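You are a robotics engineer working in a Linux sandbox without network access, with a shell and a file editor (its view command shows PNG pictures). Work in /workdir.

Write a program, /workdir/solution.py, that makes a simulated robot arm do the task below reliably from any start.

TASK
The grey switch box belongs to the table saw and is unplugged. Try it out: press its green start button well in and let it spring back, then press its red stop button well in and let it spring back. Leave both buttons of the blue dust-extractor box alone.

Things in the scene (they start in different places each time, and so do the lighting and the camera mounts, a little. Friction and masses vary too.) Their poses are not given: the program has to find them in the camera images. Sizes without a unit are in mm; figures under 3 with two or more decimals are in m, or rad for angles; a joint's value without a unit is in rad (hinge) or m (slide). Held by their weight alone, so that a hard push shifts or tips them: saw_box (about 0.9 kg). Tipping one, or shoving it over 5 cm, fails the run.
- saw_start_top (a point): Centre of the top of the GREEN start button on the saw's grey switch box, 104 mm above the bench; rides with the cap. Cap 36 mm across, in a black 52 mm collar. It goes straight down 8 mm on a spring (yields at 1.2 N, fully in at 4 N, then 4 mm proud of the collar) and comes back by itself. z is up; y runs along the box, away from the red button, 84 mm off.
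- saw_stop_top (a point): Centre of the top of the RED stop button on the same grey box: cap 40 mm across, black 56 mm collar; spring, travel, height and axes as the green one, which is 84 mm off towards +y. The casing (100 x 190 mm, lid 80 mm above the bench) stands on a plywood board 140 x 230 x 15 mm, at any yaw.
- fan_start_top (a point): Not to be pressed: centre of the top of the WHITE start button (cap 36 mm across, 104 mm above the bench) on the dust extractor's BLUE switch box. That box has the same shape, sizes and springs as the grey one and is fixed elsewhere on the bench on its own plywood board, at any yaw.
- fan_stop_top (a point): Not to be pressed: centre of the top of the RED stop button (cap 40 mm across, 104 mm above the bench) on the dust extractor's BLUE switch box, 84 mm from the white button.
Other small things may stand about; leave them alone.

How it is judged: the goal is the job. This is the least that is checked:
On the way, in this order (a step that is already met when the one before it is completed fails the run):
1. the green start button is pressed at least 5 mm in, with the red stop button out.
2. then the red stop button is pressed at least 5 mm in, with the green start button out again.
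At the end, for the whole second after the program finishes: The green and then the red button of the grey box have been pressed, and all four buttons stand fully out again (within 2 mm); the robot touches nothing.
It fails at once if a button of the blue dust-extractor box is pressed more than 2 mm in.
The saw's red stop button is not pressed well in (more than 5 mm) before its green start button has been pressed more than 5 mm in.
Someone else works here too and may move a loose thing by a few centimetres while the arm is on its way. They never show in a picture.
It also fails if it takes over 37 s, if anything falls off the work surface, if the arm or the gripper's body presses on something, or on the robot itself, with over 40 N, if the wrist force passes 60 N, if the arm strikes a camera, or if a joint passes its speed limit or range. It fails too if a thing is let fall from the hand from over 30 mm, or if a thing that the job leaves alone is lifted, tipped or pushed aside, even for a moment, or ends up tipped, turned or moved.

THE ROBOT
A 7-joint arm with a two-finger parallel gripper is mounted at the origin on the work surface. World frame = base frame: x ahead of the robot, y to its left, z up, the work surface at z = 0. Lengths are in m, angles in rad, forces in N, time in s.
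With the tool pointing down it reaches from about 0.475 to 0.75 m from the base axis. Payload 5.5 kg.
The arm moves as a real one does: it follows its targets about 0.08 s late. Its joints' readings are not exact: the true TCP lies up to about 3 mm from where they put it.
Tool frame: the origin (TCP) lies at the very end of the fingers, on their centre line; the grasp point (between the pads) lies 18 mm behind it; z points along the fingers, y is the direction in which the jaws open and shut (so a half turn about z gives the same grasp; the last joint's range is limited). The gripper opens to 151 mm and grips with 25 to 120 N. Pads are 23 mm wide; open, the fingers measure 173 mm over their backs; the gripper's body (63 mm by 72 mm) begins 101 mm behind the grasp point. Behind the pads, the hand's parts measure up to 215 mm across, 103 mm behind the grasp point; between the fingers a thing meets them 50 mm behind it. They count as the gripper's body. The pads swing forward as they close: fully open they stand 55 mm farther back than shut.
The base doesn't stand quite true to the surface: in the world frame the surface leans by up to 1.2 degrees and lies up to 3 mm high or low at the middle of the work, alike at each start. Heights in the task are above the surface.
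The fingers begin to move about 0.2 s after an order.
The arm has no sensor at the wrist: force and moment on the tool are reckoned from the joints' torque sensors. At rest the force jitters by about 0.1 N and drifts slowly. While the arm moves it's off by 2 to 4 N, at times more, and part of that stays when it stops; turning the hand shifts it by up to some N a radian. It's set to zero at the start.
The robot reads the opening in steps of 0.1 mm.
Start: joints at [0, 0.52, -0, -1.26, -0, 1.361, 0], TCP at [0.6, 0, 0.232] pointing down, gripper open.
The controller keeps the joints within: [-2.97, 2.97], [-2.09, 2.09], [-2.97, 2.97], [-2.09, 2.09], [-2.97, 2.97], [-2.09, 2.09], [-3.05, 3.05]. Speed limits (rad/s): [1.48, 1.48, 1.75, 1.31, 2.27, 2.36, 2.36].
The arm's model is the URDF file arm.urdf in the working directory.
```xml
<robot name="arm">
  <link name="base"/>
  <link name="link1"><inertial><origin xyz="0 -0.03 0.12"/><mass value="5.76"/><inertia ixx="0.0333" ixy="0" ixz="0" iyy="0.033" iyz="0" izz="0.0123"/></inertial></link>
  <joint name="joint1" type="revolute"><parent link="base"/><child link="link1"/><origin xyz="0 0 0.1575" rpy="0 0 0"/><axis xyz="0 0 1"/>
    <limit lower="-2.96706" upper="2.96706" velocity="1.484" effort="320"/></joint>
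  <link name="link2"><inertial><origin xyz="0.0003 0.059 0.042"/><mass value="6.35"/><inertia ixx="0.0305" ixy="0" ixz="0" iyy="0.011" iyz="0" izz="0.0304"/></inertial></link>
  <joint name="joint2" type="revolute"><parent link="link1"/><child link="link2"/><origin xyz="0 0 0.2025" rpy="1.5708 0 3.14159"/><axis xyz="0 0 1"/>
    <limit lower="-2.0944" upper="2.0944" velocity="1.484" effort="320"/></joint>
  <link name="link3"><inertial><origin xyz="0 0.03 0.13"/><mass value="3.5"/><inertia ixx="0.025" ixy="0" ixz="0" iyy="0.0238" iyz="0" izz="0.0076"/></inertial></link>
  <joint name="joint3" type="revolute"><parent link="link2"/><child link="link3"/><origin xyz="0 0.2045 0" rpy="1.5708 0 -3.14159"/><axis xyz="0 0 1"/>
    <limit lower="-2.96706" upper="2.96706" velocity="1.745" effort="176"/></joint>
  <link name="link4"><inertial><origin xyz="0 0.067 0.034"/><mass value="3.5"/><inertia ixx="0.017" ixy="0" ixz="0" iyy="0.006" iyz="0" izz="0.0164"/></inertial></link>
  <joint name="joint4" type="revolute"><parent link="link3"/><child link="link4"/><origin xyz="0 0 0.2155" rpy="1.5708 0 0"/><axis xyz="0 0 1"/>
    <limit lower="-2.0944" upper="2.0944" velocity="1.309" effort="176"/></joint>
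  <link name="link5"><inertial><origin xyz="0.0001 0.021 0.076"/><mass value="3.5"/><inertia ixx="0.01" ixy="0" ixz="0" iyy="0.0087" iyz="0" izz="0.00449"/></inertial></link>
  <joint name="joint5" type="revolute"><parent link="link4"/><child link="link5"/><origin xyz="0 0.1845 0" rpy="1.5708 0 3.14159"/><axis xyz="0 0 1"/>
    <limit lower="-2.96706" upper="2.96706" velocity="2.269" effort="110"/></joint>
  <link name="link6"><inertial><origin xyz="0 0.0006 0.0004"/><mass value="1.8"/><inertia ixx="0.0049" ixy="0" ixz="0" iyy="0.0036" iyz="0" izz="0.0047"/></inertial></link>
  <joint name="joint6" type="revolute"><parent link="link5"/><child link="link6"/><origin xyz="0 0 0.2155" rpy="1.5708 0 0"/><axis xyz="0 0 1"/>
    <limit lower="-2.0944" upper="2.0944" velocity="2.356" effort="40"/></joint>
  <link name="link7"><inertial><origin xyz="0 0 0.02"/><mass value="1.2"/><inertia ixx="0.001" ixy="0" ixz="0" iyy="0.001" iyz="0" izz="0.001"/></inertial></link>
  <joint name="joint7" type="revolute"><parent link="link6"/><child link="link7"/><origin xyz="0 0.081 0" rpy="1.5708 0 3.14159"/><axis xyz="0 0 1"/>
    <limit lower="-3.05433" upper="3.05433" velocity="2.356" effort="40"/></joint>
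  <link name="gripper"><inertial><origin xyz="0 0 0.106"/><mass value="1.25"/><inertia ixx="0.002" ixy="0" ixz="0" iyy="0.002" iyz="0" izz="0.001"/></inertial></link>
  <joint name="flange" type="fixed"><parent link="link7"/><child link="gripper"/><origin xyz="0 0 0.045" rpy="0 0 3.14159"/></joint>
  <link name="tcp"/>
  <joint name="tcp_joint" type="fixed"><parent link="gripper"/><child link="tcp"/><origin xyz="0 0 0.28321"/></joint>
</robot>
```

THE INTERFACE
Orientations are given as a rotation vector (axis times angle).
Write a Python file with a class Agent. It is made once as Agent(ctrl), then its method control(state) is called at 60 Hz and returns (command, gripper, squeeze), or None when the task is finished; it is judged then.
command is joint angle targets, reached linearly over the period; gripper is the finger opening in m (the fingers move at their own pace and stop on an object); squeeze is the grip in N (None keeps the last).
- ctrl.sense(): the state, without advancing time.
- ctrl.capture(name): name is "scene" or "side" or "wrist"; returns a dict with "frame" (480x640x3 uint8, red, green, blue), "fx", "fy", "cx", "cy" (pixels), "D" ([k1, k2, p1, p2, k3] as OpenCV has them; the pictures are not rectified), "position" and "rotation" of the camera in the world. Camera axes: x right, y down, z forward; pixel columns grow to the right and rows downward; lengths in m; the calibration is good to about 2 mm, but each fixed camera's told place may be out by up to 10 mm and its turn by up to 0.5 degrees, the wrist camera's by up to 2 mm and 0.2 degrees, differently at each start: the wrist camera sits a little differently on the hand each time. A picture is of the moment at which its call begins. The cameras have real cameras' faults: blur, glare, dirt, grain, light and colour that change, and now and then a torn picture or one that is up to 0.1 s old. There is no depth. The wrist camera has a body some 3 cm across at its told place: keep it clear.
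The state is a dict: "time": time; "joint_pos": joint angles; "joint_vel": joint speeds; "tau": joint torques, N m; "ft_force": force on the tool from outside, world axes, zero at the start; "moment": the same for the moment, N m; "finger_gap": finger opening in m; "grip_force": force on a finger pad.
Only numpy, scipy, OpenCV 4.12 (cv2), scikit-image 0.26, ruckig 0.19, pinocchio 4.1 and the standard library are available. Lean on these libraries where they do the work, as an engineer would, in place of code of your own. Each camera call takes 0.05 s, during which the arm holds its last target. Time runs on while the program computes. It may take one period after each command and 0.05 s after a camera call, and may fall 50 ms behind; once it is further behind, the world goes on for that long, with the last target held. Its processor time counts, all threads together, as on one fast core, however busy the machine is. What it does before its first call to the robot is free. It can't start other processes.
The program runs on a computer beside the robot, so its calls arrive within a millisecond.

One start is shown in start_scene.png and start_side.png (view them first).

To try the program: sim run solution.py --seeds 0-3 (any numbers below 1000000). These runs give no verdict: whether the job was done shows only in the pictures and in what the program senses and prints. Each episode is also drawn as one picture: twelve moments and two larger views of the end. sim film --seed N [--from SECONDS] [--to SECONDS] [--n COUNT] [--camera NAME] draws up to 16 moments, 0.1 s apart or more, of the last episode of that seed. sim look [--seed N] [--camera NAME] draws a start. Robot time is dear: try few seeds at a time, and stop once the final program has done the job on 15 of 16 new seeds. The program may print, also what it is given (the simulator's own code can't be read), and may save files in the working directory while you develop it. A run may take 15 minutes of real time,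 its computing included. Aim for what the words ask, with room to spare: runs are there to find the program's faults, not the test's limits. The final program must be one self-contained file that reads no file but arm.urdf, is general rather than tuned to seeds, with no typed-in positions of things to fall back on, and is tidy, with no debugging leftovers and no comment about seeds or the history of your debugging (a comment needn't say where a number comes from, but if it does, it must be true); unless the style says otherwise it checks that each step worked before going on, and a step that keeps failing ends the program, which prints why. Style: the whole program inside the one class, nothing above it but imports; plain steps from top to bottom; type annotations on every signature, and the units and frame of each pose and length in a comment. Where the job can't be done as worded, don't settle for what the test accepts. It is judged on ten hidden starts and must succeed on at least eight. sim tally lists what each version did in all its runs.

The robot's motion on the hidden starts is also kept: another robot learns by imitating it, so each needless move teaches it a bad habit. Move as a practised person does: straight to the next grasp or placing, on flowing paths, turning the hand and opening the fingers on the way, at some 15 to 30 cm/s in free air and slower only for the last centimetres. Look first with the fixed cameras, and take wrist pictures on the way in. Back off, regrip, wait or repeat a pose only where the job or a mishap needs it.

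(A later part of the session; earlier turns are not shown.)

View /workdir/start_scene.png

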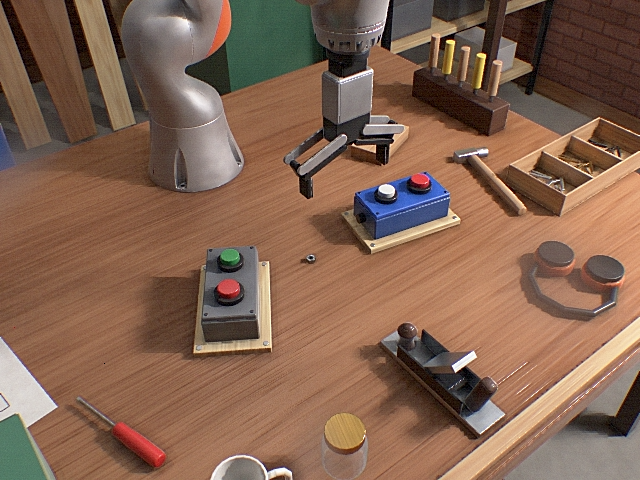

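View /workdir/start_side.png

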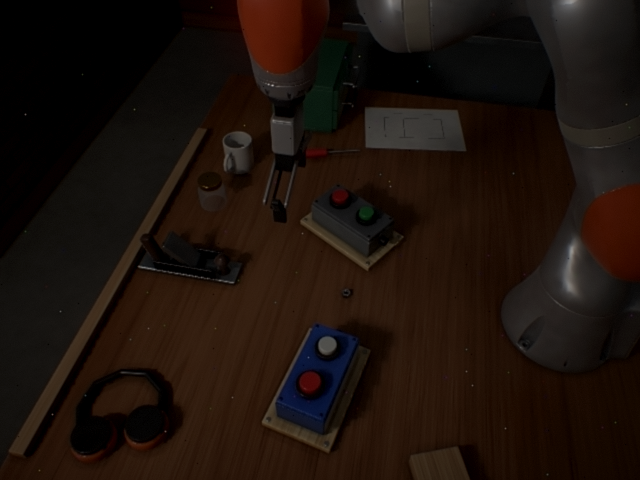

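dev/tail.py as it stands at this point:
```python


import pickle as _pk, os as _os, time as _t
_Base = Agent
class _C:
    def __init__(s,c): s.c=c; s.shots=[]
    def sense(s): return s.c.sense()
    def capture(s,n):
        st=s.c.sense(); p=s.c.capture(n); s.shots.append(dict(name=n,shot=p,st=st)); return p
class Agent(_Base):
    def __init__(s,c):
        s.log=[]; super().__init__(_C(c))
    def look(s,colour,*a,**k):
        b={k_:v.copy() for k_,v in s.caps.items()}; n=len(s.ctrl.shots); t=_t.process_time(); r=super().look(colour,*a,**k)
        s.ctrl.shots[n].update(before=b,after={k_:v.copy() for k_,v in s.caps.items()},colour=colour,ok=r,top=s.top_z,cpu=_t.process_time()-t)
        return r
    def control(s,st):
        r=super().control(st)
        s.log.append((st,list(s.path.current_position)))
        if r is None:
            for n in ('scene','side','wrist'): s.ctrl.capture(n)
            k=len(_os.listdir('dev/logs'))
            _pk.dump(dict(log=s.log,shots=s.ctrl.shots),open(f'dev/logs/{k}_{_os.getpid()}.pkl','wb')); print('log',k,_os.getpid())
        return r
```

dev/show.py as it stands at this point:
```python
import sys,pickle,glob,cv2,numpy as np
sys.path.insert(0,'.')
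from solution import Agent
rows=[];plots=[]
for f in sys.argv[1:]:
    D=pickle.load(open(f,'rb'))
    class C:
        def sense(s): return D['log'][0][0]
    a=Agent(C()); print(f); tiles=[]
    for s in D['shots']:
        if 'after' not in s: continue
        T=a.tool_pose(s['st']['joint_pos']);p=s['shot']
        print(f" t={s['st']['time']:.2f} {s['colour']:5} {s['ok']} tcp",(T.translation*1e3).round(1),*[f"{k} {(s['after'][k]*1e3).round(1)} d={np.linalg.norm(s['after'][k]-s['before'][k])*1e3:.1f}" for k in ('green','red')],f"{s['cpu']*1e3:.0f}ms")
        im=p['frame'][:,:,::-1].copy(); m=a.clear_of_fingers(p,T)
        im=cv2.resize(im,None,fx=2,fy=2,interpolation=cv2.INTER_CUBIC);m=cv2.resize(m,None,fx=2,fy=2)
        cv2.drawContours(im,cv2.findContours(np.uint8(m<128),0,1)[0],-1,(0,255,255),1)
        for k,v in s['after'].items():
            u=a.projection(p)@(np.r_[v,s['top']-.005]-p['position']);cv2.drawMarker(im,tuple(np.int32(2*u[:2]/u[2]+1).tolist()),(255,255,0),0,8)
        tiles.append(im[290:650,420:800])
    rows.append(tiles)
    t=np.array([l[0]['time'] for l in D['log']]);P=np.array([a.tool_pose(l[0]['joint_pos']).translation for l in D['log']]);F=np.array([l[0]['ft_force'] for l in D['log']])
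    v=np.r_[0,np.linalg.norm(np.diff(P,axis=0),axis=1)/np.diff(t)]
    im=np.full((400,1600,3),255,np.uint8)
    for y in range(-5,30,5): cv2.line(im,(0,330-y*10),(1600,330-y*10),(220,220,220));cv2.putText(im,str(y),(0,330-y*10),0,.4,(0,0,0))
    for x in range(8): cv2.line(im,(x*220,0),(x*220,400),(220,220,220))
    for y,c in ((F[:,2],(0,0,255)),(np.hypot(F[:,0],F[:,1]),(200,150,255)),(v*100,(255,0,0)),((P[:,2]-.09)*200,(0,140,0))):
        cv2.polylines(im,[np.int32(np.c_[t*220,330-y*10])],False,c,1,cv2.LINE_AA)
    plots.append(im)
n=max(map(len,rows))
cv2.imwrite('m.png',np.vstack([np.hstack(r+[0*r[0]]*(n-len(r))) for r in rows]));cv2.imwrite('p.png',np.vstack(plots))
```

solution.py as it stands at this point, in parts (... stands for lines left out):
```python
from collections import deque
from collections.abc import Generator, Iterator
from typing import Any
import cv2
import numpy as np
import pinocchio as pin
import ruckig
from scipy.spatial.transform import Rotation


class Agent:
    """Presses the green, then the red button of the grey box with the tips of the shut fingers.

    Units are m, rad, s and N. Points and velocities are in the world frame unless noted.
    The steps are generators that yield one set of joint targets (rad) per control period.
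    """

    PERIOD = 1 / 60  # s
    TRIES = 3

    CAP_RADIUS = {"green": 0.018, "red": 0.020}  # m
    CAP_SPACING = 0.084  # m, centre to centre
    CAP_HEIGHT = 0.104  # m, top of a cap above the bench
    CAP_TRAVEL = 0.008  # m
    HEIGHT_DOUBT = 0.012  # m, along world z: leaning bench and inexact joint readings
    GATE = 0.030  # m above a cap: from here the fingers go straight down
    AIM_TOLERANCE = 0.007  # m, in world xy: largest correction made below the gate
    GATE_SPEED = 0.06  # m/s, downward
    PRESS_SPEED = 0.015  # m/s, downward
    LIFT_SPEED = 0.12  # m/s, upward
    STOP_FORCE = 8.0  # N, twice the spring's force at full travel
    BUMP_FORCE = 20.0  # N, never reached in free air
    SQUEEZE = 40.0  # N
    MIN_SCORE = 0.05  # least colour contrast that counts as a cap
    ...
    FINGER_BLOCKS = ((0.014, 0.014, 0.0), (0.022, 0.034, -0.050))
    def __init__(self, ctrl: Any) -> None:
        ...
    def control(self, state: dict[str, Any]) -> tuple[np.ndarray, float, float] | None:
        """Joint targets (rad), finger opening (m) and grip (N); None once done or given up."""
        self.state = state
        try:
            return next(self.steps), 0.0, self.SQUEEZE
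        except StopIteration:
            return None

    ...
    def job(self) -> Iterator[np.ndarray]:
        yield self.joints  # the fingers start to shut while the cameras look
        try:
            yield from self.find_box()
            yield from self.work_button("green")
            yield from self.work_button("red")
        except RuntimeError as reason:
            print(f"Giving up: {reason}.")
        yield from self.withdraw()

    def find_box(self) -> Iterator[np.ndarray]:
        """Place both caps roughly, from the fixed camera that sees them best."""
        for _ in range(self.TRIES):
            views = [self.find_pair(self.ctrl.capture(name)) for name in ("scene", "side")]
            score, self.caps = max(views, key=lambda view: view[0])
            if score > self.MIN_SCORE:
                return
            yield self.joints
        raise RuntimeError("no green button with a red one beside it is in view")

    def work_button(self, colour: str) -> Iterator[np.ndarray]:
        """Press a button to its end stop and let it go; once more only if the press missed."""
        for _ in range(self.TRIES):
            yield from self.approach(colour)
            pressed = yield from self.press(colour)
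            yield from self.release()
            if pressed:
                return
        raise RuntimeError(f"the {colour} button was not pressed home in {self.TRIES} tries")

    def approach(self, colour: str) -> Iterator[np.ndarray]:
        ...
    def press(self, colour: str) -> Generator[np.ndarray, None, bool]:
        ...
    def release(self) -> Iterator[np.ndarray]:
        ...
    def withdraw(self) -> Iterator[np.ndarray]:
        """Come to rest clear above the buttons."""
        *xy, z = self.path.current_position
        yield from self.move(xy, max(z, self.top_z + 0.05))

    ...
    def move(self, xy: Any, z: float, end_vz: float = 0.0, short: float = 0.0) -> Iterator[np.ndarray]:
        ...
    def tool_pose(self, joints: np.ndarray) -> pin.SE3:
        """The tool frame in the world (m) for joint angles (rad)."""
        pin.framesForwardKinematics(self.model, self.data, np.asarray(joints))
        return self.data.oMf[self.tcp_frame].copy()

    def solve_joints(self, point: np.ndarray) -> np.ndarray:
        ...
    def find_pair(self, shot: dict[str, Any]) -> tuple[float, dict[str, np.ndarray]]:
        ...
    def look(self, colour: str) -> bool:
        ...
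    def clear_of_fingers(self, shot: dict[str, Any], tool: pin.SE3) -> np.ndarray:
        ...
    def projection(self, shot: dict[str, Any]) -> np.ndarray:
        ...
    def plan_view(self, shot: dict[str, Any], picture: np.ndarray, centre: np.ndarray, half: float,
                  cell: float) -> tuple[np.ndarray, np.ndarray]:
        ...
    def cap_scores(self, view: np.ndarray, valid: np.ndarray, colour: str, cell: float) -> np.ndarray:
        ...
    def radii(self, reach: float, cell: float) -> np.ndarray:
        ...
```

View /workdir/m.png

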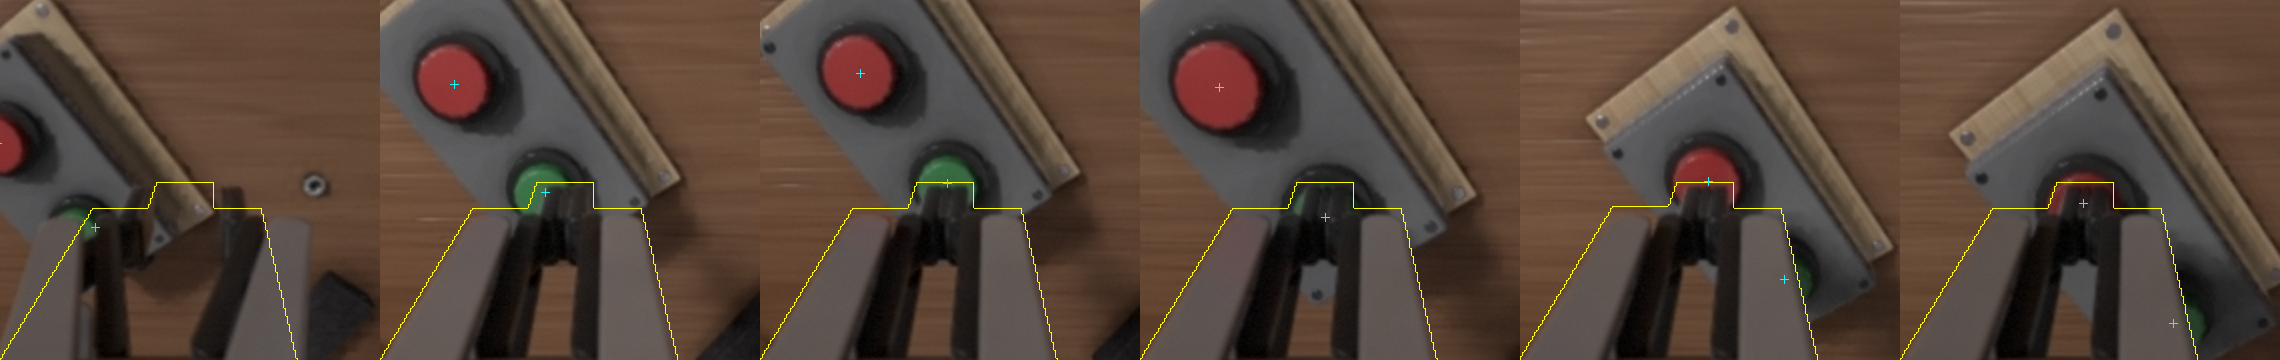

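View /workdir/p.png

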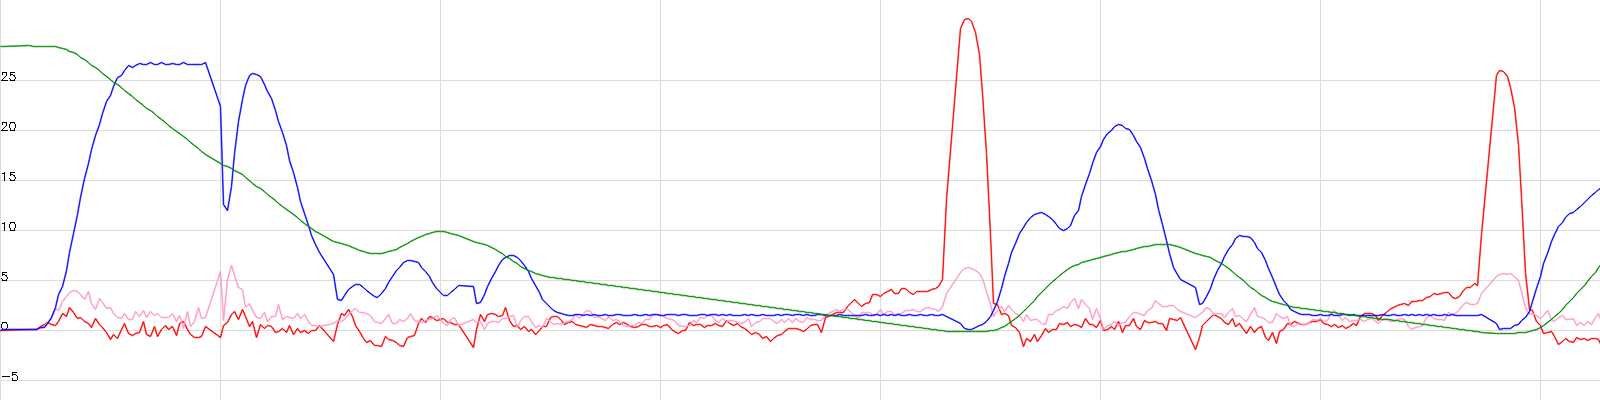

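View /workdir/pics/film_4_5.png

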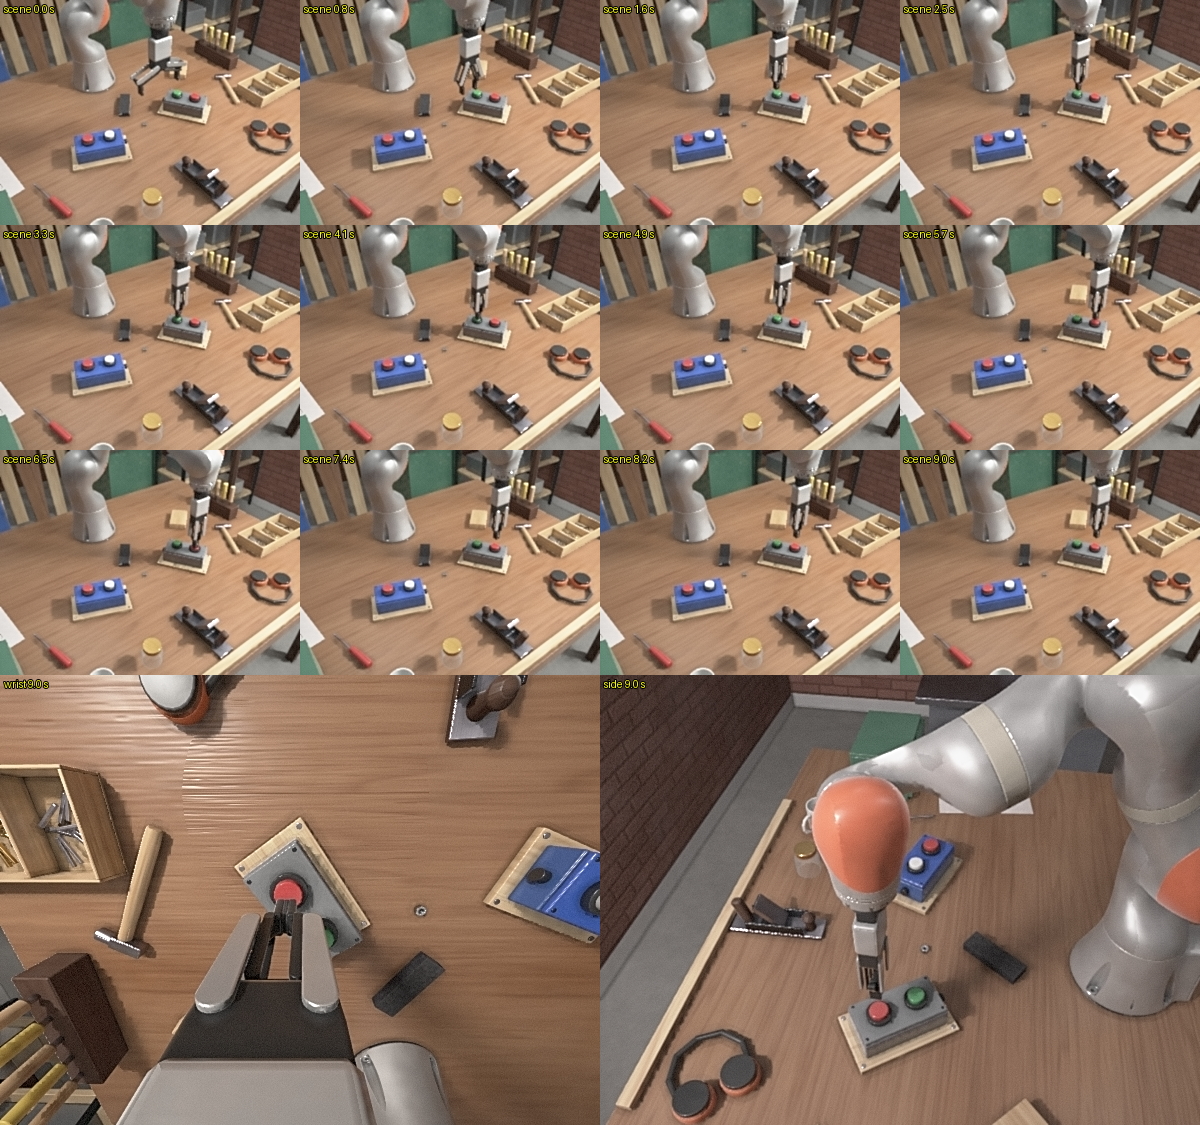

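```bash
cd /workdir; cat > solution.py <<'E'
from collections.abc import Generator, Iterator
from typing import Any

import cv2
import numpy as np
import pinocchio as pin
import ruckig
from scipy.spatial.transform import Rotation


class Agent:
    """Presses the green, then the red button of the grey box with the tips of the shut fingers.

    Units are m, rad, s and N. Points, heights and velocities are in the world frame unless noted.
    The steps are generators that yield one set of joint targets (rad) per control period.
    """

    PERIOD = 1 / 60  # s
    TRIES = 3

    CAP_RADIUS = {"green": 0.018, "red": 0.020}  # m
    CAP_SPACING = 0.084  # m, centre to centre
    CAP_HEIGHT = 0.104  # m, top of a cap above the bench
    CAP_TRAVEL = 0.008  # m, down world z
    BENCH_DOUBT = 0.013  # m, world z: how far the leaning bench and the joint readings may put a cap out
    FELT_DOUBT = 0.004  # m, world z: the same, once one cap of the box has been felt
    REACH = (0.40, 0.78)  # m from the base axis: where buttons are looked for

    OVERLOOK = 0.060  # m above a cap: the wrist camera sees nearly all of it past the fingers
    GATE = 0.030  # m above a cap: the last picture before the press is taken here
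    BRAKING = 0.006  # m, down world z: room to stop from GATE_SPEED
    AIM_TOLERANCE = 0.009  # m, world xy: largest correction made below the gate

    PASS_SPEED = 0.12  # m/s along world z, down through the overlook and up off a cap
    GATE_SPEED = 0.06  # m/s, down through the gate
    TOUCH_SPEED = 0.04  # m/s, down where the cap may begin
    PRESS_SPEED = 0.018  # m/s, down where its end stop may be
    HOME_SPEED = 0.010  # m/s, down once its spring is felt

    SPRING_FORCE = 1.6  # N: more than this means the spring is yielding (1.2 N to 4 N)
    STOP_FORCE = 7.5  # N: more than this means a hard stop
    SQUEEZE = 40.0  # N

    MIN_SCORE = 0.06  # least colour contrast that counts as a cap
    # Half sizes in x and y, and front end in z, of the shut pads and of their links (m, tool frame).
    FINGER_BLOCKS = ((0.014, 0.014, 0.0), (0.022, 0.034, -0.050))

    def __init__(self, ctrl: Any) -> None:
        cv2.setNumThreads(1)
        self.ctrl = ctrl
        self.model = pin.buildModelFromUrdf("arm.urdf")
        self.data = self.model.createData()
        self.tcp_frame = self.model.getFrameId("tcp")

        self.state = ctrl.sense()
        self.joints = np.array(self.state["joint_pos"])  # rad, last targets
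        start = self.tool_pose(self.joints)  # m, world
        self.pointing_down = start.rotation.copy()  # tool axes in the world, kept throughout

        self.planner = ruckig.Ruckig(3, self.PERIOD)
        self.path = ruckig.InputParameter(3)  # commanded TCP (m, world)
        self.path_out = ruckig.OutputParameter(3)
        self.path.current_position = start.translation.tolist()
        self.path.max_velocity = [0.23, 0.23, 0.18]  # m/s
        self.path.max_acceleration = [0.8] * 3  # m/s^2
        self.path.max_jerk = [6.0] * 3  # m/s^3

        self.caps: dict[str, np.ndarray] = {}  # centres of the grey box's caps (m, world xy)
        self.top_z = self.CAP_HEIGHT  # m, world z of the caps' tops
        self.top_doubt = self.BENCH_DOUBT  # m, how far top_z may be out
        self.steps = self.job()

    def control(self, state: dict[str, Any]) -> tuple[np.ndarray, float, float] | None:
        """Joint targets (rad), finger opening (m) and grip (N); None once done or given up."""
        self.state = state
        joints = next(self.steps, None)
        return None if joints is None else (joints, 0.0, self.SQUEEZE)

    # ---- The job ----

    def job(self) -> Iterator[np.ndarray]:
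        """Find the grey box, work its green and then its red button, and leave it."""
        yield self.joints  # the fingers start to shut while the cameras look
        try:
            yield from self.find_box()
            yield from self.work_button("green")
            yield from self.work_button("red")
            print("Pressed and released the green, then the red button.")
        except RuntimeError as reason:
            print(f"Giving up: {reason}.")
        yield from self.withdraw()

    def find_box(self) -> Iterator[np.ndarray]:
        """Place both caps roughly before the arm sets off."""
        for _ in range(self.TRIES):
            if self.survey(("scene", "side")) or self.survey(("wrist",)):
                return
            yield self.joints
        raise RuntimeError("no green button with a red one beside it is in view")

    def work_button(self, colour: str) -> Iterator[np.ndarray]:
        """Press a button to its end stop and let it go; again only if the press missed."""
        for _ in range(self.TRIES):
            yield from self.approach(colour)
            pressed = yield from self.press(colour)
            yield from self.release(colour)
            if pressed:
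                return
            print(f"The {colour} button was not felt going home; looking for it again.")
            yield from self.withdraw()
            self.survey(("scene", "side"))
        raise RuntimeError(f"the {colour} button was not pressed home in {self.TRIES} tries")

    def approach(self, colour: str) -> Iterator[np.ndarray]:
        """Swing down into the gate above a cap, correcting the aim from wrist pictures on the way."""
        if self.path.current_position[2] > self.top_z + self.OVERLOOK + self.BRAKING:
            for joints in self.move(self.caps[colour], self.top_z + self.OVERLOOK, -self.PASS_SPEED):
                yield joints
                if self.aim_error(colour) < self.AIM_TOLERANCE:
                    break
            self.look()
        yield from self.move(self.caps[colour], self.top_z + self.GATE, -self.GATE_SPEED)
        for _ in range(2 * self.TRIES):
            if not self.look():
                self.survey(("scene", "side"))
            elif self.aim_error(colour) < self.AIM_TOLERANCE:
                return
            yield from self.move(self.caps[colour], self.top_z + self.GATE - self.BRAKING)
        raise RuntimeError(f"the wrist camera does not find the {colour} button under the fingers")

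    def press(self, colour: str) -> Generator[np.ndarray, None, bool]:
        """Go down to a hard stop. True if the button's spring was felt just before it."""
        aim = self.caps[colour]  # m, world xy
        highest_top = self.top_z + self.top_doubt  # m, world z
        lowest_stop = self.top_z - self.CAP_TRAVEL - self.BENCH_DOUBT - 0.002  # m, world z
        felt = [self.feel()]
        for joints in self.move(aim, highest_top, -self.TOUCH_SPEED):
            yield joints
            felt.append(self.feel())
        if self.state["finger_gap"] > 0.005:  # m
            raise RuntimeError("the fingers did not shut")

        z, push = highest_top, 0.0  # commanded TCP height (m, world) and upward force (N)
        while push < self.STOP_FORCE:
            if z < lowest_stop:
                return False
            speed = np.interp(z, [highest_top - self.CAP_TRAVEL, highest_top], [self.PRESS_SPEED, self.TOUCH_SPEED])
            if self.resistance(felt, 0.0, 0.002) > self.SPRING_FORCE:
                speed = self.HOME_SPEED
            z -= speed * self.PERIOD
            yield self.step_to(aim, z, -speed)
            felt.append(self.feel())
            push = self.resistance(felt, 0.0, 0.0)

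        stop_z = felt[-1][0]  # m, world z
        yield self.step_to(aim, stop_z, 0.0)  # take back the lead that the target has on the arm
        if self.resistance(felt, 0.0005, 0.0035) < self.SPRING_FORCE:
            return False
        self.top_z, self.top_doubt = stop_z + self.CAP_TRAVEL, self.FELT_DOUBT
        return True

    def release(self, colour: str) -> Iterator[np.ndarray]:
        """Rise straight off the cap so that it springs back, keeping speed for the next move."""
        clear_z = self.top_z + self.top_doubt + 0.004  # m, world z
        yield from self.move(np.array(self.path.current_position[:2]), clear_z, self.PASS_SPEED)
        if self.feel()[1] > 2 * self.STOP_FORCE:
            raise RuntimeError(f"the fingers did not come free of the {colour} button")

    def withdraw(self) -> Iterator[np.ndarray]:
        """Come to rest clear above the buttons."""
        tip = np.array(self.path.current_position)  # m, world
        yield from self.move(tip[:2], max(tip[2], self.top_z + self.OVERLOOK))

    # ---- Touch ----

    def feel(self) -> tuple[float, float]:
        """Measured height of the TCP (m, world z) and upward force on it (N)."""
        return self.tool_pose(self.state["joint_pos"]).translation[2], self.state["ft_force"][2]

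    def resistance(self, felt: list[tuple[float, float]], near: float, far: float) -> float:
        """Upward force (N) met from near to far (m, world z) above the last sample of a descent.

        The reading drifts as the arm moves, so it is taken relative to that of a cap's travel earlier.
        """
        heights, forces = np.array(felt).T
        above = heights - heights[-1]  # m, world z
        free = np.r_[forces[0], forces[above > self.CAP_TRAVEL + 0.001]][-20:]
        met = forces[(above >= near) & (above <= far)]
        return float(np.median(met) - np.median(free)) if met.size else 0.0

    # ---- Motion ----

    def aim_error(self, colour: str) -> float:
        """Distance (m, world xy) from the commanded TCP to the centre of a cap."""
        return float(np.linalg.norm(self.caps[colour] - self.path.current_position[:2]))

    def move(self, xy: np.ndarray, z: float, end_vz: float = 0.0) -> Iterator[np.ndarray]:
        """Flow on from the present motion to the TCP point xy, z (m, world), arriving at end_vz (m/s, up)."""
        self.path.target_position = [*xy, z]
        self.path.target_velocity = [0.0, 0.0, end_vz]
        result = ruckig.Result.Working
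        while result == ruckig.Result.Working:
            result = self.planner.update(self.path, self.path_out)
            self.path_out.pass_to_input(self.path)
            yield self.follow_path()

    def step_to(self, xy: np.ndarray, z: float, vz: float) -> np.ndarray:
        """Joint targets (rad) for one small step of the TCP to xy, z (m, world) at vz (m/s, up)."""
        self.path.current_position = [*xy, z]
        self.path.current_velocity = [0.0, 0.0, vz]
        return self.follow_path()

    def follow_path(self) -> np.ndarray:
        """Joint targets (rad), nearest the last ones, that put the tool on the path, pointing down."""
        point = np.array(self.path.current_position)  # m, world
        for _ in range(3):
            pose = self.tool_pose(self.joints)  # m, world
            error = np.r_[point - pose.translation, pin.log3(self.pointing_down @ pose.rotation.T)]
            jac = pin.computeFrameJacobian(self.model, self.data, self.joints, self.tcp_frame, pin.LOCAL_WORLD_ALIGNED)
            self.joints = self.joints + jac.T @ np.linalg.solve(jac @ jac.T + 1e-4 * np.eye(6), error)
        return self.joints

    def tool_pose(self, joints: np.ndarray) -> pin.SE3:
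        """The tool frame in the world (m) for joint angles (rad)."""
        pin.framesForwardKinematics(self.model, self.data, np.asarray(joints))
        return self.data.oMf[self.tcp_frame].copy()

    # ---- Vision ----

    def survey(self, cameras: tuple[str, ...]) -> bool:
        """Search the arm's whole reach and take the caps from the camera that sees them best. True if found."""
        score, caps = max((self.find_pair(self.ctrl.capture(name)) for name in cameras), key=lambda pair: pair[0])
        if score > self.MIN_SCORE:
            self.caps = caps
        return score > self.MIN_SCORE

    def find_pair(self, shot: dict[str, Any]) -> tuple[float, dict[str, np.ndarray]]:
        """Score and centres (m, world xy) of the best green cap that has a red one at the right distance."""
        cell = 0.004  # m, world xy
        view, grid = self.plan_view(shot, shot["frame"], np.array([np.mean(self.REACH), 0.0]), 0.55, cell)
        from_base = np.linalg.norm(grid, axis=2)  # m, world xy
        reachable = (from_base > self.REACH[0]) & (from_base < self.REACH[1])
        green, red = (self.cap_scores(view, view.any(axis=2), name, cell) * reachable for name in ("green", "red"))
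        ring = abs(self.radii(self.CAP_SPACING + 2 * cell, cell) - self.CAP_SPACING) < 1.5 * cell
        pair = np.minimum(green, cv2.dilate(red, ring.astype(np.uint8)))
        green_xy = grid.reshape(-1, 2)[pair.argmax()]  # m, world
        beside = abs(np.linalg.norm(grid - green_xy, axis=2) - self.CAP_SPACING) < 1.5 * cell
        return float(pair.max()), {"green": green_xy, "red": grid[beside][red[beside].argmax()]}

    def look(self) -> bool:
        """Refine the caps from a wrist picture; one that is hidden shifts with the other. True if any is seen."""
        cell = 0.0015  # m, world xy
        roam = 0.075  # m, world xy: how far from its expected place a cap is looked for
        state = self.ctrl.sense()
        shot = self.ctrl.capture("wrist")
        picture = np.dstack([shot["frame"], self.clear_of_fingers(shot, state)])
        view, grid = self.plan_view(shot, picture, (self.caps["green"] + self.caps["red"]) / 2, 2 * roam, cell)
        found, score = {}, {}  # centre (m, world xy) and contrast of the best match for each cap
        for name, expected in self.caps.items():
            scores = self.cap_scores(view, view[..., 3] == 255, name, cell)
            scores[np.linalg.norm(grid - expected, axis=2) > roam] = 0
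            found[name], score[name] = grid.reshape(-1, 2)[scores.argmax()], scores.max()

        fainter, clearer = sorted(score, key=score.get)
        if score[clearer] < self.MIN_SCORE:
            return False
        spacing_error = abs(np.linalg.norm(found["green"] - found["red"]) - self.CAP_SPACING)  # m
        if score[fainter] < self.MIN_SCORE or spacing_error > 0.008:
            found[fainter] = self.caps[fainter] + found[clearer] - self.caps[clearer]
        self.caps = found
        return True

    def clear_of_fingers(self, shot: dict[str, Any], state: dict[str, Any]) -> np.ndarray:
        """Mask of a wrist picture: 0 where the fingers block the view, 255 elsewhere."""
        tool = self.tool_pose(state["joint_pos"])  # m, world
        back = -0.18  # m, tool z: the blocks end just short of the camera
        mask = np.full(shot["frame"].shape[:2], 255, np.uint8)
        for half_x, half_y, front in self.FINGER_BLOCKS:
            half_y += state["finger_gap"] / 2
            corners = np.array([tool.act(np.array([x, y, z]))  # m, world
                                for x in (-half_x, half_x) for y in (-half_y, half_y) for z in (front, back)])
            pixels = (corners - shot["position"]) @ self.projection(shot).T
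            cv2.fillConvexPoly(mask, cv2.convexHull(np.int32(pixels[:, :2] / pixels[:, 2:])), 0)
        return mask

    def plan_view(self, shot: dict[str, Any], picture: np.ndarray, centre: np.ndarray, half: float,
                  cell: float) -> tuple[np.ndarray, np.ndarray]:
        """The picture laid on the level of the caps, and the place (m, world xy) of each of its cells.

        It covers a square reaching half (m) to each side of centre (m, world xy), in steps of cell (m).
        """
        steps = np.arange(-half, half, cell)
        grid = centre + np.dstack(np.meshgrid(steps, steps))
        level = self.top_z - 0.005  # m, world z: about halfway down a cap's coloured side
        to_world = np.column_stack([[cell, 0, 0], [0, cell, 0], np.r_[grid[0, 0], level] - shot["position"]])
        to_camera = Rotation.from_rotvec(shot["rotation"]).as_matrix().T @ to_world
        maps = cv2.initUndistortRectifyMap(self.lens(shot), np.asarray(shot["D"], float), np.linalg.inv(to_camera),
                                           np.eye(3), grid.shape[:2], cv2.CV_32FC1)
        return cv2.remap(picture, *maps, cv2.INTER_LINEAR), grid

    def cap_scores(self, view: np.ndarray, visible: np.ndarray, colour: str, cell: float) -> np.ndarray:
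        """How much more of the colour a cap-sized disc has than the ring around it, for each cell (m) of a plan view.

        Ratios of the colour channels are compared, so that exposure and tint cancel. Only visible cells count.
        """
        inner = self.CAP_RADIUS[colour]  # m
        outer = inner + 0.014  # m: the collar and a strip of the lid
        radii = self.radii(outer, cell)
        red, green, blue = cv2.split(np.log(view[..., :3].astype(np.float32) + 15))
        # The red cap is about twice as vivid as the green one.
        tints = [green - red, green - blue] if colour == "green" else [(red - green) / 2, (red - blue) / 2]
        layers = cv2.merge([tints[0] * visible, tints[1] * visible, visible.astype(np.float32)])
        means, shares = [], []
        for zone in (radii <= inner, (radii > inner) & (radii <= outer)):
            sums = cv2.filter2D(layers, -1, np.float32(zone / zone.sum()))
            means.append(sums[..., :2] / np.maximum(sums[..., 2:], 0.01))
            shares.append(sums[..., 2])
        return np.minimum(*cv2.split(means[0] - means[1])) * (np.minimum(*shares) > 0.25)

    def radii(self, extent: float, cell: float) -> np.ndarray:
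        """Distance (m) from the middle, for each cell (m) of a square kernel that reaches out to extent (m)."""
        count = round(extent / cell)
        return cell * np.hypot(*np.mgrid[-count:count + 1, -count:count + 1])

    def projection(self, shot: dict[str, Any]) -> np.ndarray:
        """Matrix from an offset from the camera (m, world axes) to homogeneous pixels."""
        return self.lens(shot) @ Rotation.from_rotvec(shot["rotation"]).as_matrix().T

    def lens(self, shot: dict[str, Any]) -> np.ndarray:
        """Camera matrix (pixels)."""
        return np.array([[shot["fx"], 0, shot["cx"]], [0, shot["fy"], shot["cy"]], [0, 0, 1]])
E
python3 - <<'E'
s=open('dev/tail.py').read()
s=s.replace("def look(s,colour,*a,**k)","def look(s)").replace("super().look(colour,*a,**k)","super().look()").replace("colour=colour","colour=''")
s=s.replace("    def control(s,st):","""    def resistance(s,f,a,b):
        r=super().resistance(f,a,b)
        if a>0: print('spring %.2f stop z %.1f t %.2f'%(r,f[-1][0]*1e3,s.state['time']))
        return r
    def control(s,st):""")
open('dev/tail.py','w').write(s)
s=open('dev/show.py').read()
s=s.replace("a.clear_of_fingers(p,T)","a.clear_of_fingers(p,s['st'])")
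s=s.replace("        if 'after' not in s: continue\n","""        if 'after' not in s:
            a.top_z=.104;sc,c=a.find_pair(s['shot']);print(f" t={s['st']['time']:.2f} {s['name']} {sc:.2f}",*[(v*1e3).round() for v in c.values()]);continue
""")
open('dev/show.py','w').write(s)
E
cat solution.py dev/tail.py > dev/logged.py; sim run dev/logged.py --seeds 27-29; python3 dev/show.py dev/logs/[1-9]*
```

View /workdir/m.png

View /workdir/p.png

```text
seed 27: ran (8.68 s, 0.05 s of it while the program computed)
  peaks (forces smoothed over 0.04 s; joint_speed as a share of its limit): {'wrist_N': 13.79, 'joint_speed': 0.3}
  printed:
    spring 3.86 stop z 88.7 t 4.18
    spring 3.64 stop z 90.0 t 6.33
    Pressed and released the green, then the red button.
    log 1 11942
seed 28: ran (8.64 s, 0.06 s of it while the program computed)
  peaks (forces smoothed over 0.04 s; joint_speed as a share of its limit): {'wrist_N': 13.31, 'joint_speed': 0.23}
  printed:
    spring 3.55 stop z 89.7 t 3.89
    spring 3.62 stop z 88.3 t 6.29
    Pressed and released the green, then the red button.
    log 3 11943
seed 29: ran (8.46 s, 0.06 s of it while the program computed)
  peaks (forces smoothed over 0.04 s; joint_speed as a share of its limit): {'wrist_N': 15.66, 'joint_speed': 0.45}
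  printed:
    spring 3.67 stop z 89.3 t 3.83
    spring 4.12 stop z 89.7 t 6.11
    Pressed and released the green, then the red button.
    log 2 11944
seed 27 drawn, picture: /workdir/pics/film_7_27.png
seed 28 drawn, picture: /workdir/pics/film_7_28.png
seed 29 drawn, picture: /workdir/pics/film_7_29.png
3 run
dev/logs/1_11942.pkl
 t=0.02 scene 0.23 [508. 242.] [564. 182.]
 t=0.07 side 0.27 [472. 266.] [528. 210.]
 t=1.57       True tcp [483.8 251.7 183.1] green [488. 256.] d=18.9 red [543.5 196. ] d=20.9 22ms
 t=2.12       True tcp [487.5 256.3 138. ] green [488.8 257.5] d=1.7 red [544.3 196. ] d=0.8 23ms
 t=5.28       True tcp [544.  196.3 129.7] green [488.  255.3] d=2.4 red [543.5 193.8] d=2.4 18ms
 t=7.23 scene 0.21 [512. 242.] [564. 182.]
 t=7.28 side 0.30 [472. 266.] [528. 210.]
 t=7.33 wrist 0.07 [ 608. -202.] [ 528. -202.]
dev/logs/2_11944.pkl
 t=0.02 scene 0.19 [544. 214.] [468. 182.]
 t=0.07 side 0.23 [520. 238.] [444. 214.]
 t=1.44       True tcp [530.1 221.9 183.9] green [530. 226.] d=15.6 red [454. 202.] d=15.6 20ms
 t=1.96       True tcp [529.4 226.5 138.6] green [529.5 226. ] d=0.5 red [453.5 202. ] d=0.5 21ms
 t=4.97       True tcp [454.3 202.6 130.9] green [526.  227.5] d=3.8 red [449.5 196. ] d=7.2 20ms
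 t=7.01 scene 0.20 [544. 214.] [468. 182.]
 t=7.06 side 0.28 [520. 246.] [444. 214.]
 t=7.11 wrist 0.31 [528. 226.] [452. 194.]
dev/logs/3_11943.pkl
 t=0.02 scene 0.23 [624. 214.] [584. 286.]
 t=0.07 side 0.27 [608. 230.] [572. 306.]
 t=1.39       True tcp [606.6 211.5 184.8] green [624.5 214. ] d=23.0 red [584. 286.] d=23.3 25ms
 t=1.96       True tcp [623.8 214.5 138.7] green [623.8 214. ] d=0.7 red [584.8 281.5] d=4.6 21ms
 t=5.01       True tcp [585.4 281.2 131.2] green [623.8 214.8] d=0.8 red [581.8 286.8] d=6.0 21ms
 t=7.19 scene 0.23 [624. 214.] [584. 286.]
 t=7.24 side 0.09 [620. 230.] [572. 306.]
 t=7.29 wrist 0.18 [624. 218.] [584. 286.]
```

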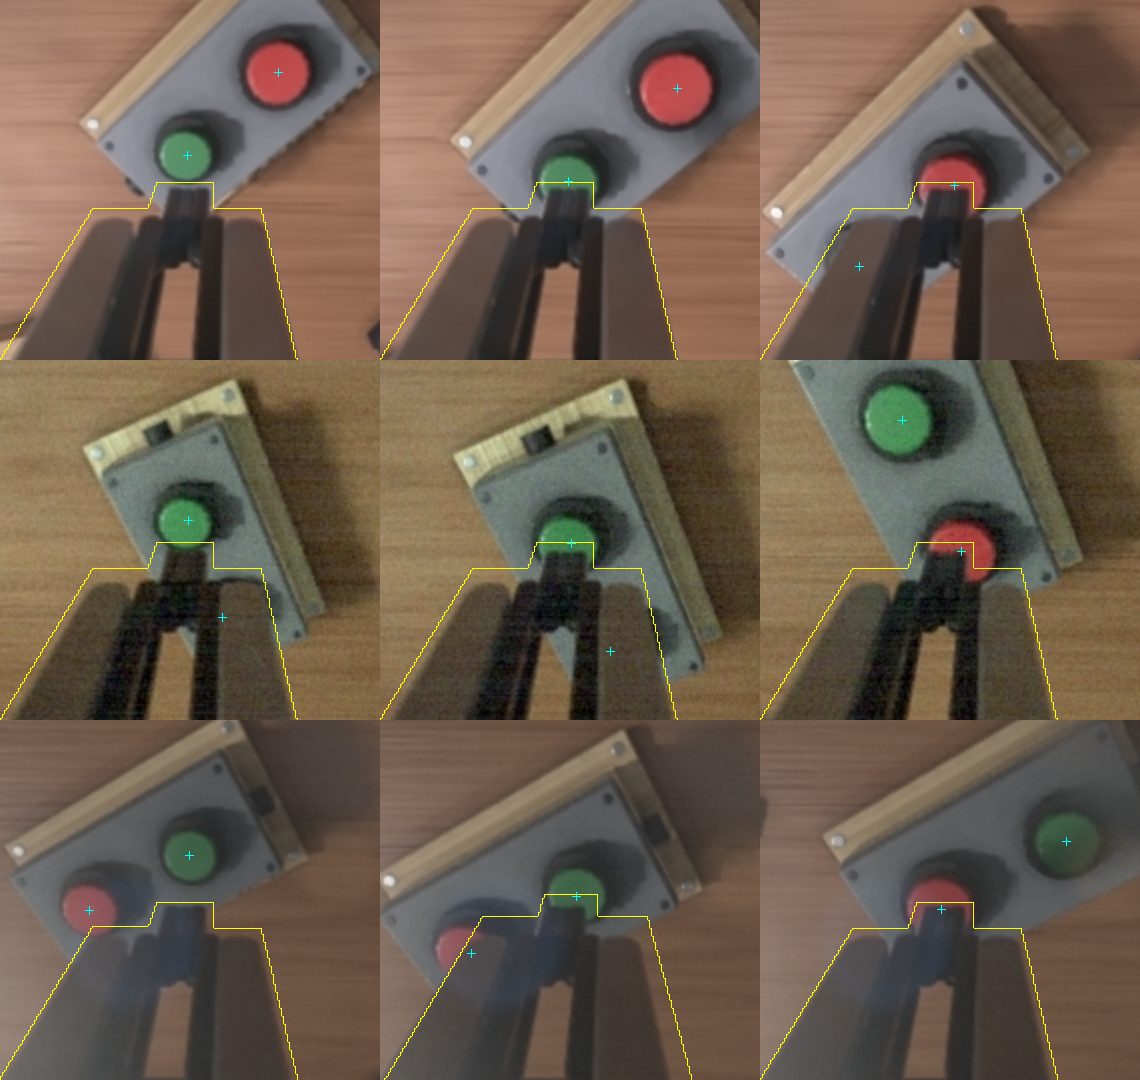

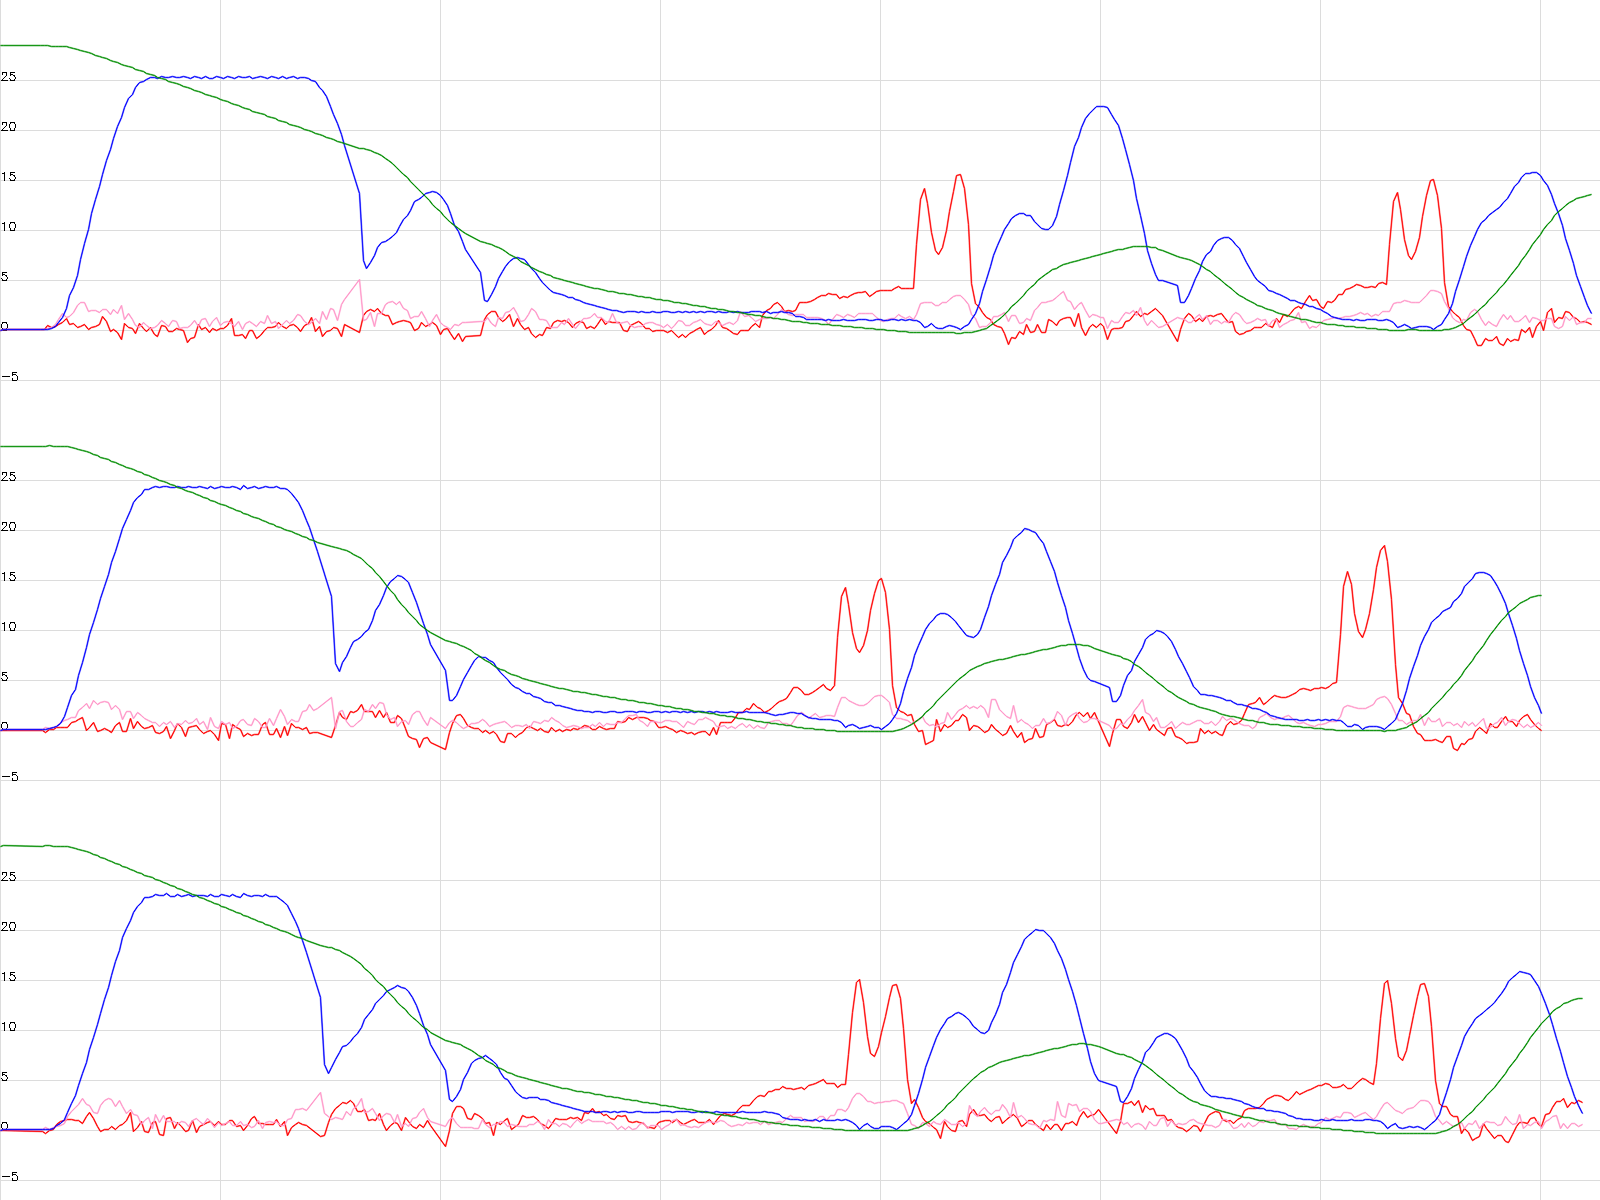

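```bash
cd /workdir; cat > dev/fp.py <<'E'
import sys,pickle,glob,cv2,numpy as np
sys.path.insert(0,'.')
from solution import Agent
L=pickle.load(open('dev/probe_0.pkl','rb'));cal={l[0]:l[1] for l in L[:3]}
class C:
    def sense(s): return L[0][2]
a=Agent(C()); orig=a.cap_scores
for c in cal:
    T=[];F=[];N=[]
    for s in range(40):
        p=dict(cal[c]);p['frame']=cv2.imread(f'dev/looks/{c}_{s}.png')[:,:,::-1].copy()
        sc,caps=a.find_pair(p);T.append(sc)
        if c=='wrist' and sc>.09:
            v,g=a.plan_view(p,p['frame'],sum(caps.values())/2,.15,.0015);n=[]
            for k in caps:
                d=np.linalg.norm(g-caps[k],axis=2);n.append(orig(v,v.any(2),k,.0015)[(d>.03)&(d<.075)].max())
            N.append(n)
        u=a.projection(p)@(np.r_[caps['green'],.099]-p['position']);cv2.circle(p['frame'],np.int32(u[:2]/u[2]).tolist(),17,(30,30,30),-1)
        F.append(a.find_pair(p)[0])
    print(c,'true',np.sort(T)[:8].round(2),'false',np.sort(F)[-8:].round(2))
print('near false',np.sort(N,0)[-8:].T.round(2))
for f in sorted(glob.glob('dev/logs/*')):
    for s in pickle.load(open(f,'rb'))['shots']:
        if 'after' not in s: continue
        p=s['shot'];a.top_z=s['top'];caps=s['after']
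        v,g=a.plan_view(p,np.dstack([p['frame'],a.clear_of_fingers(p,s['st'])]),sum(caps.values())/2,.15,.0015);o=''
        for k in caps:
            d=np.linalg.norm(g-caps[k],axis=2);S=orig(v,v[...,3]==255,k,.0015);o+=f' {k} true {S[d<.01].max():.2f} false {S[(d>.03)&(d<.1)].max():.2f}'
        print(f,o)
E
python3 dev/fp.py
```

```text
scene true [0.07 0.16 0.18 0.19 0.19 0.22 0.22 0.23] false [0.07 0.07 0.07 0.08 0.08 0.08 0.09 0.12]
side true [0.1  0.13 0.13 0.13 0.14 0.15 0.16 0.2 ] false [0.08 0.09 0.09 0.1  0.1  0.1  0.12 0.13]
wrist true [0.05 0.05 0.06 0.06 0.09 0.1  0.11 0.11] false [0.06 0.06 0.06 0.07 0.07 0.08 0.1  0.1 ]
near false [[0.04 0.05 0.05 0.05 0.05 0.06 0.07 0.1 ]
 [0.05 0.05 0.05 0.05 0.05 0.06 0.06 0.08]]
dev/logs/0_11028.pkl  green true 0.02 false 0.04 red true 0.36 false 0.03
dev/logs/0_11028.pkl  green true 0.34 false 0.03 red true 0.36 false 0.04
dev/logs/0_11028.pkl  green true 0.34 false 0.03 red true 0.36 false 0.04
dev/logs/0_11028.pkl  green true -0.00 false 0.03 red true 0.37 false 0.04
dev/logs/0_11028.pkl  green true 0.25 false 0.02 red true 0.36 false 0.04
dev/logs/0_11028.pkl  green true 0.26 false 0.02 red true 0.16 false 0.04
dev/logs/1_11942.pkl  green true 0.28 false 0.02 red true 0.35 false 0.05
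dev/logs/1_11942.pkl  green true 0.30 false 0.02 red true 0.35 false 0.04
dev/logs/1_11942.pkl  green true -0.00 false 0.02 red true 0.34 false 0.04
dev/logs/2_11944.pkl  green true 0.33 false 0.03 red true -0.00 false 0.04
dev/logs/2_11944.pkl  green true 0.34 false 0.03 red true -0.00 false 0.03
dev/logs/2_11944.pkl  green true 0.32 false 0.03 red true 0.38 false 0.04
dev/logs/3_11943.pkl  green true 0.22 false 0.02 red true 0.19 false 0.06
dev/logs/3_11943.pkl  green true 0.23 false 0.03 red true 0.18 false 0.02
dev/logs/3_11943.pkl  green true 0.18 false 0.02 red true 0.25 false 0.04
```

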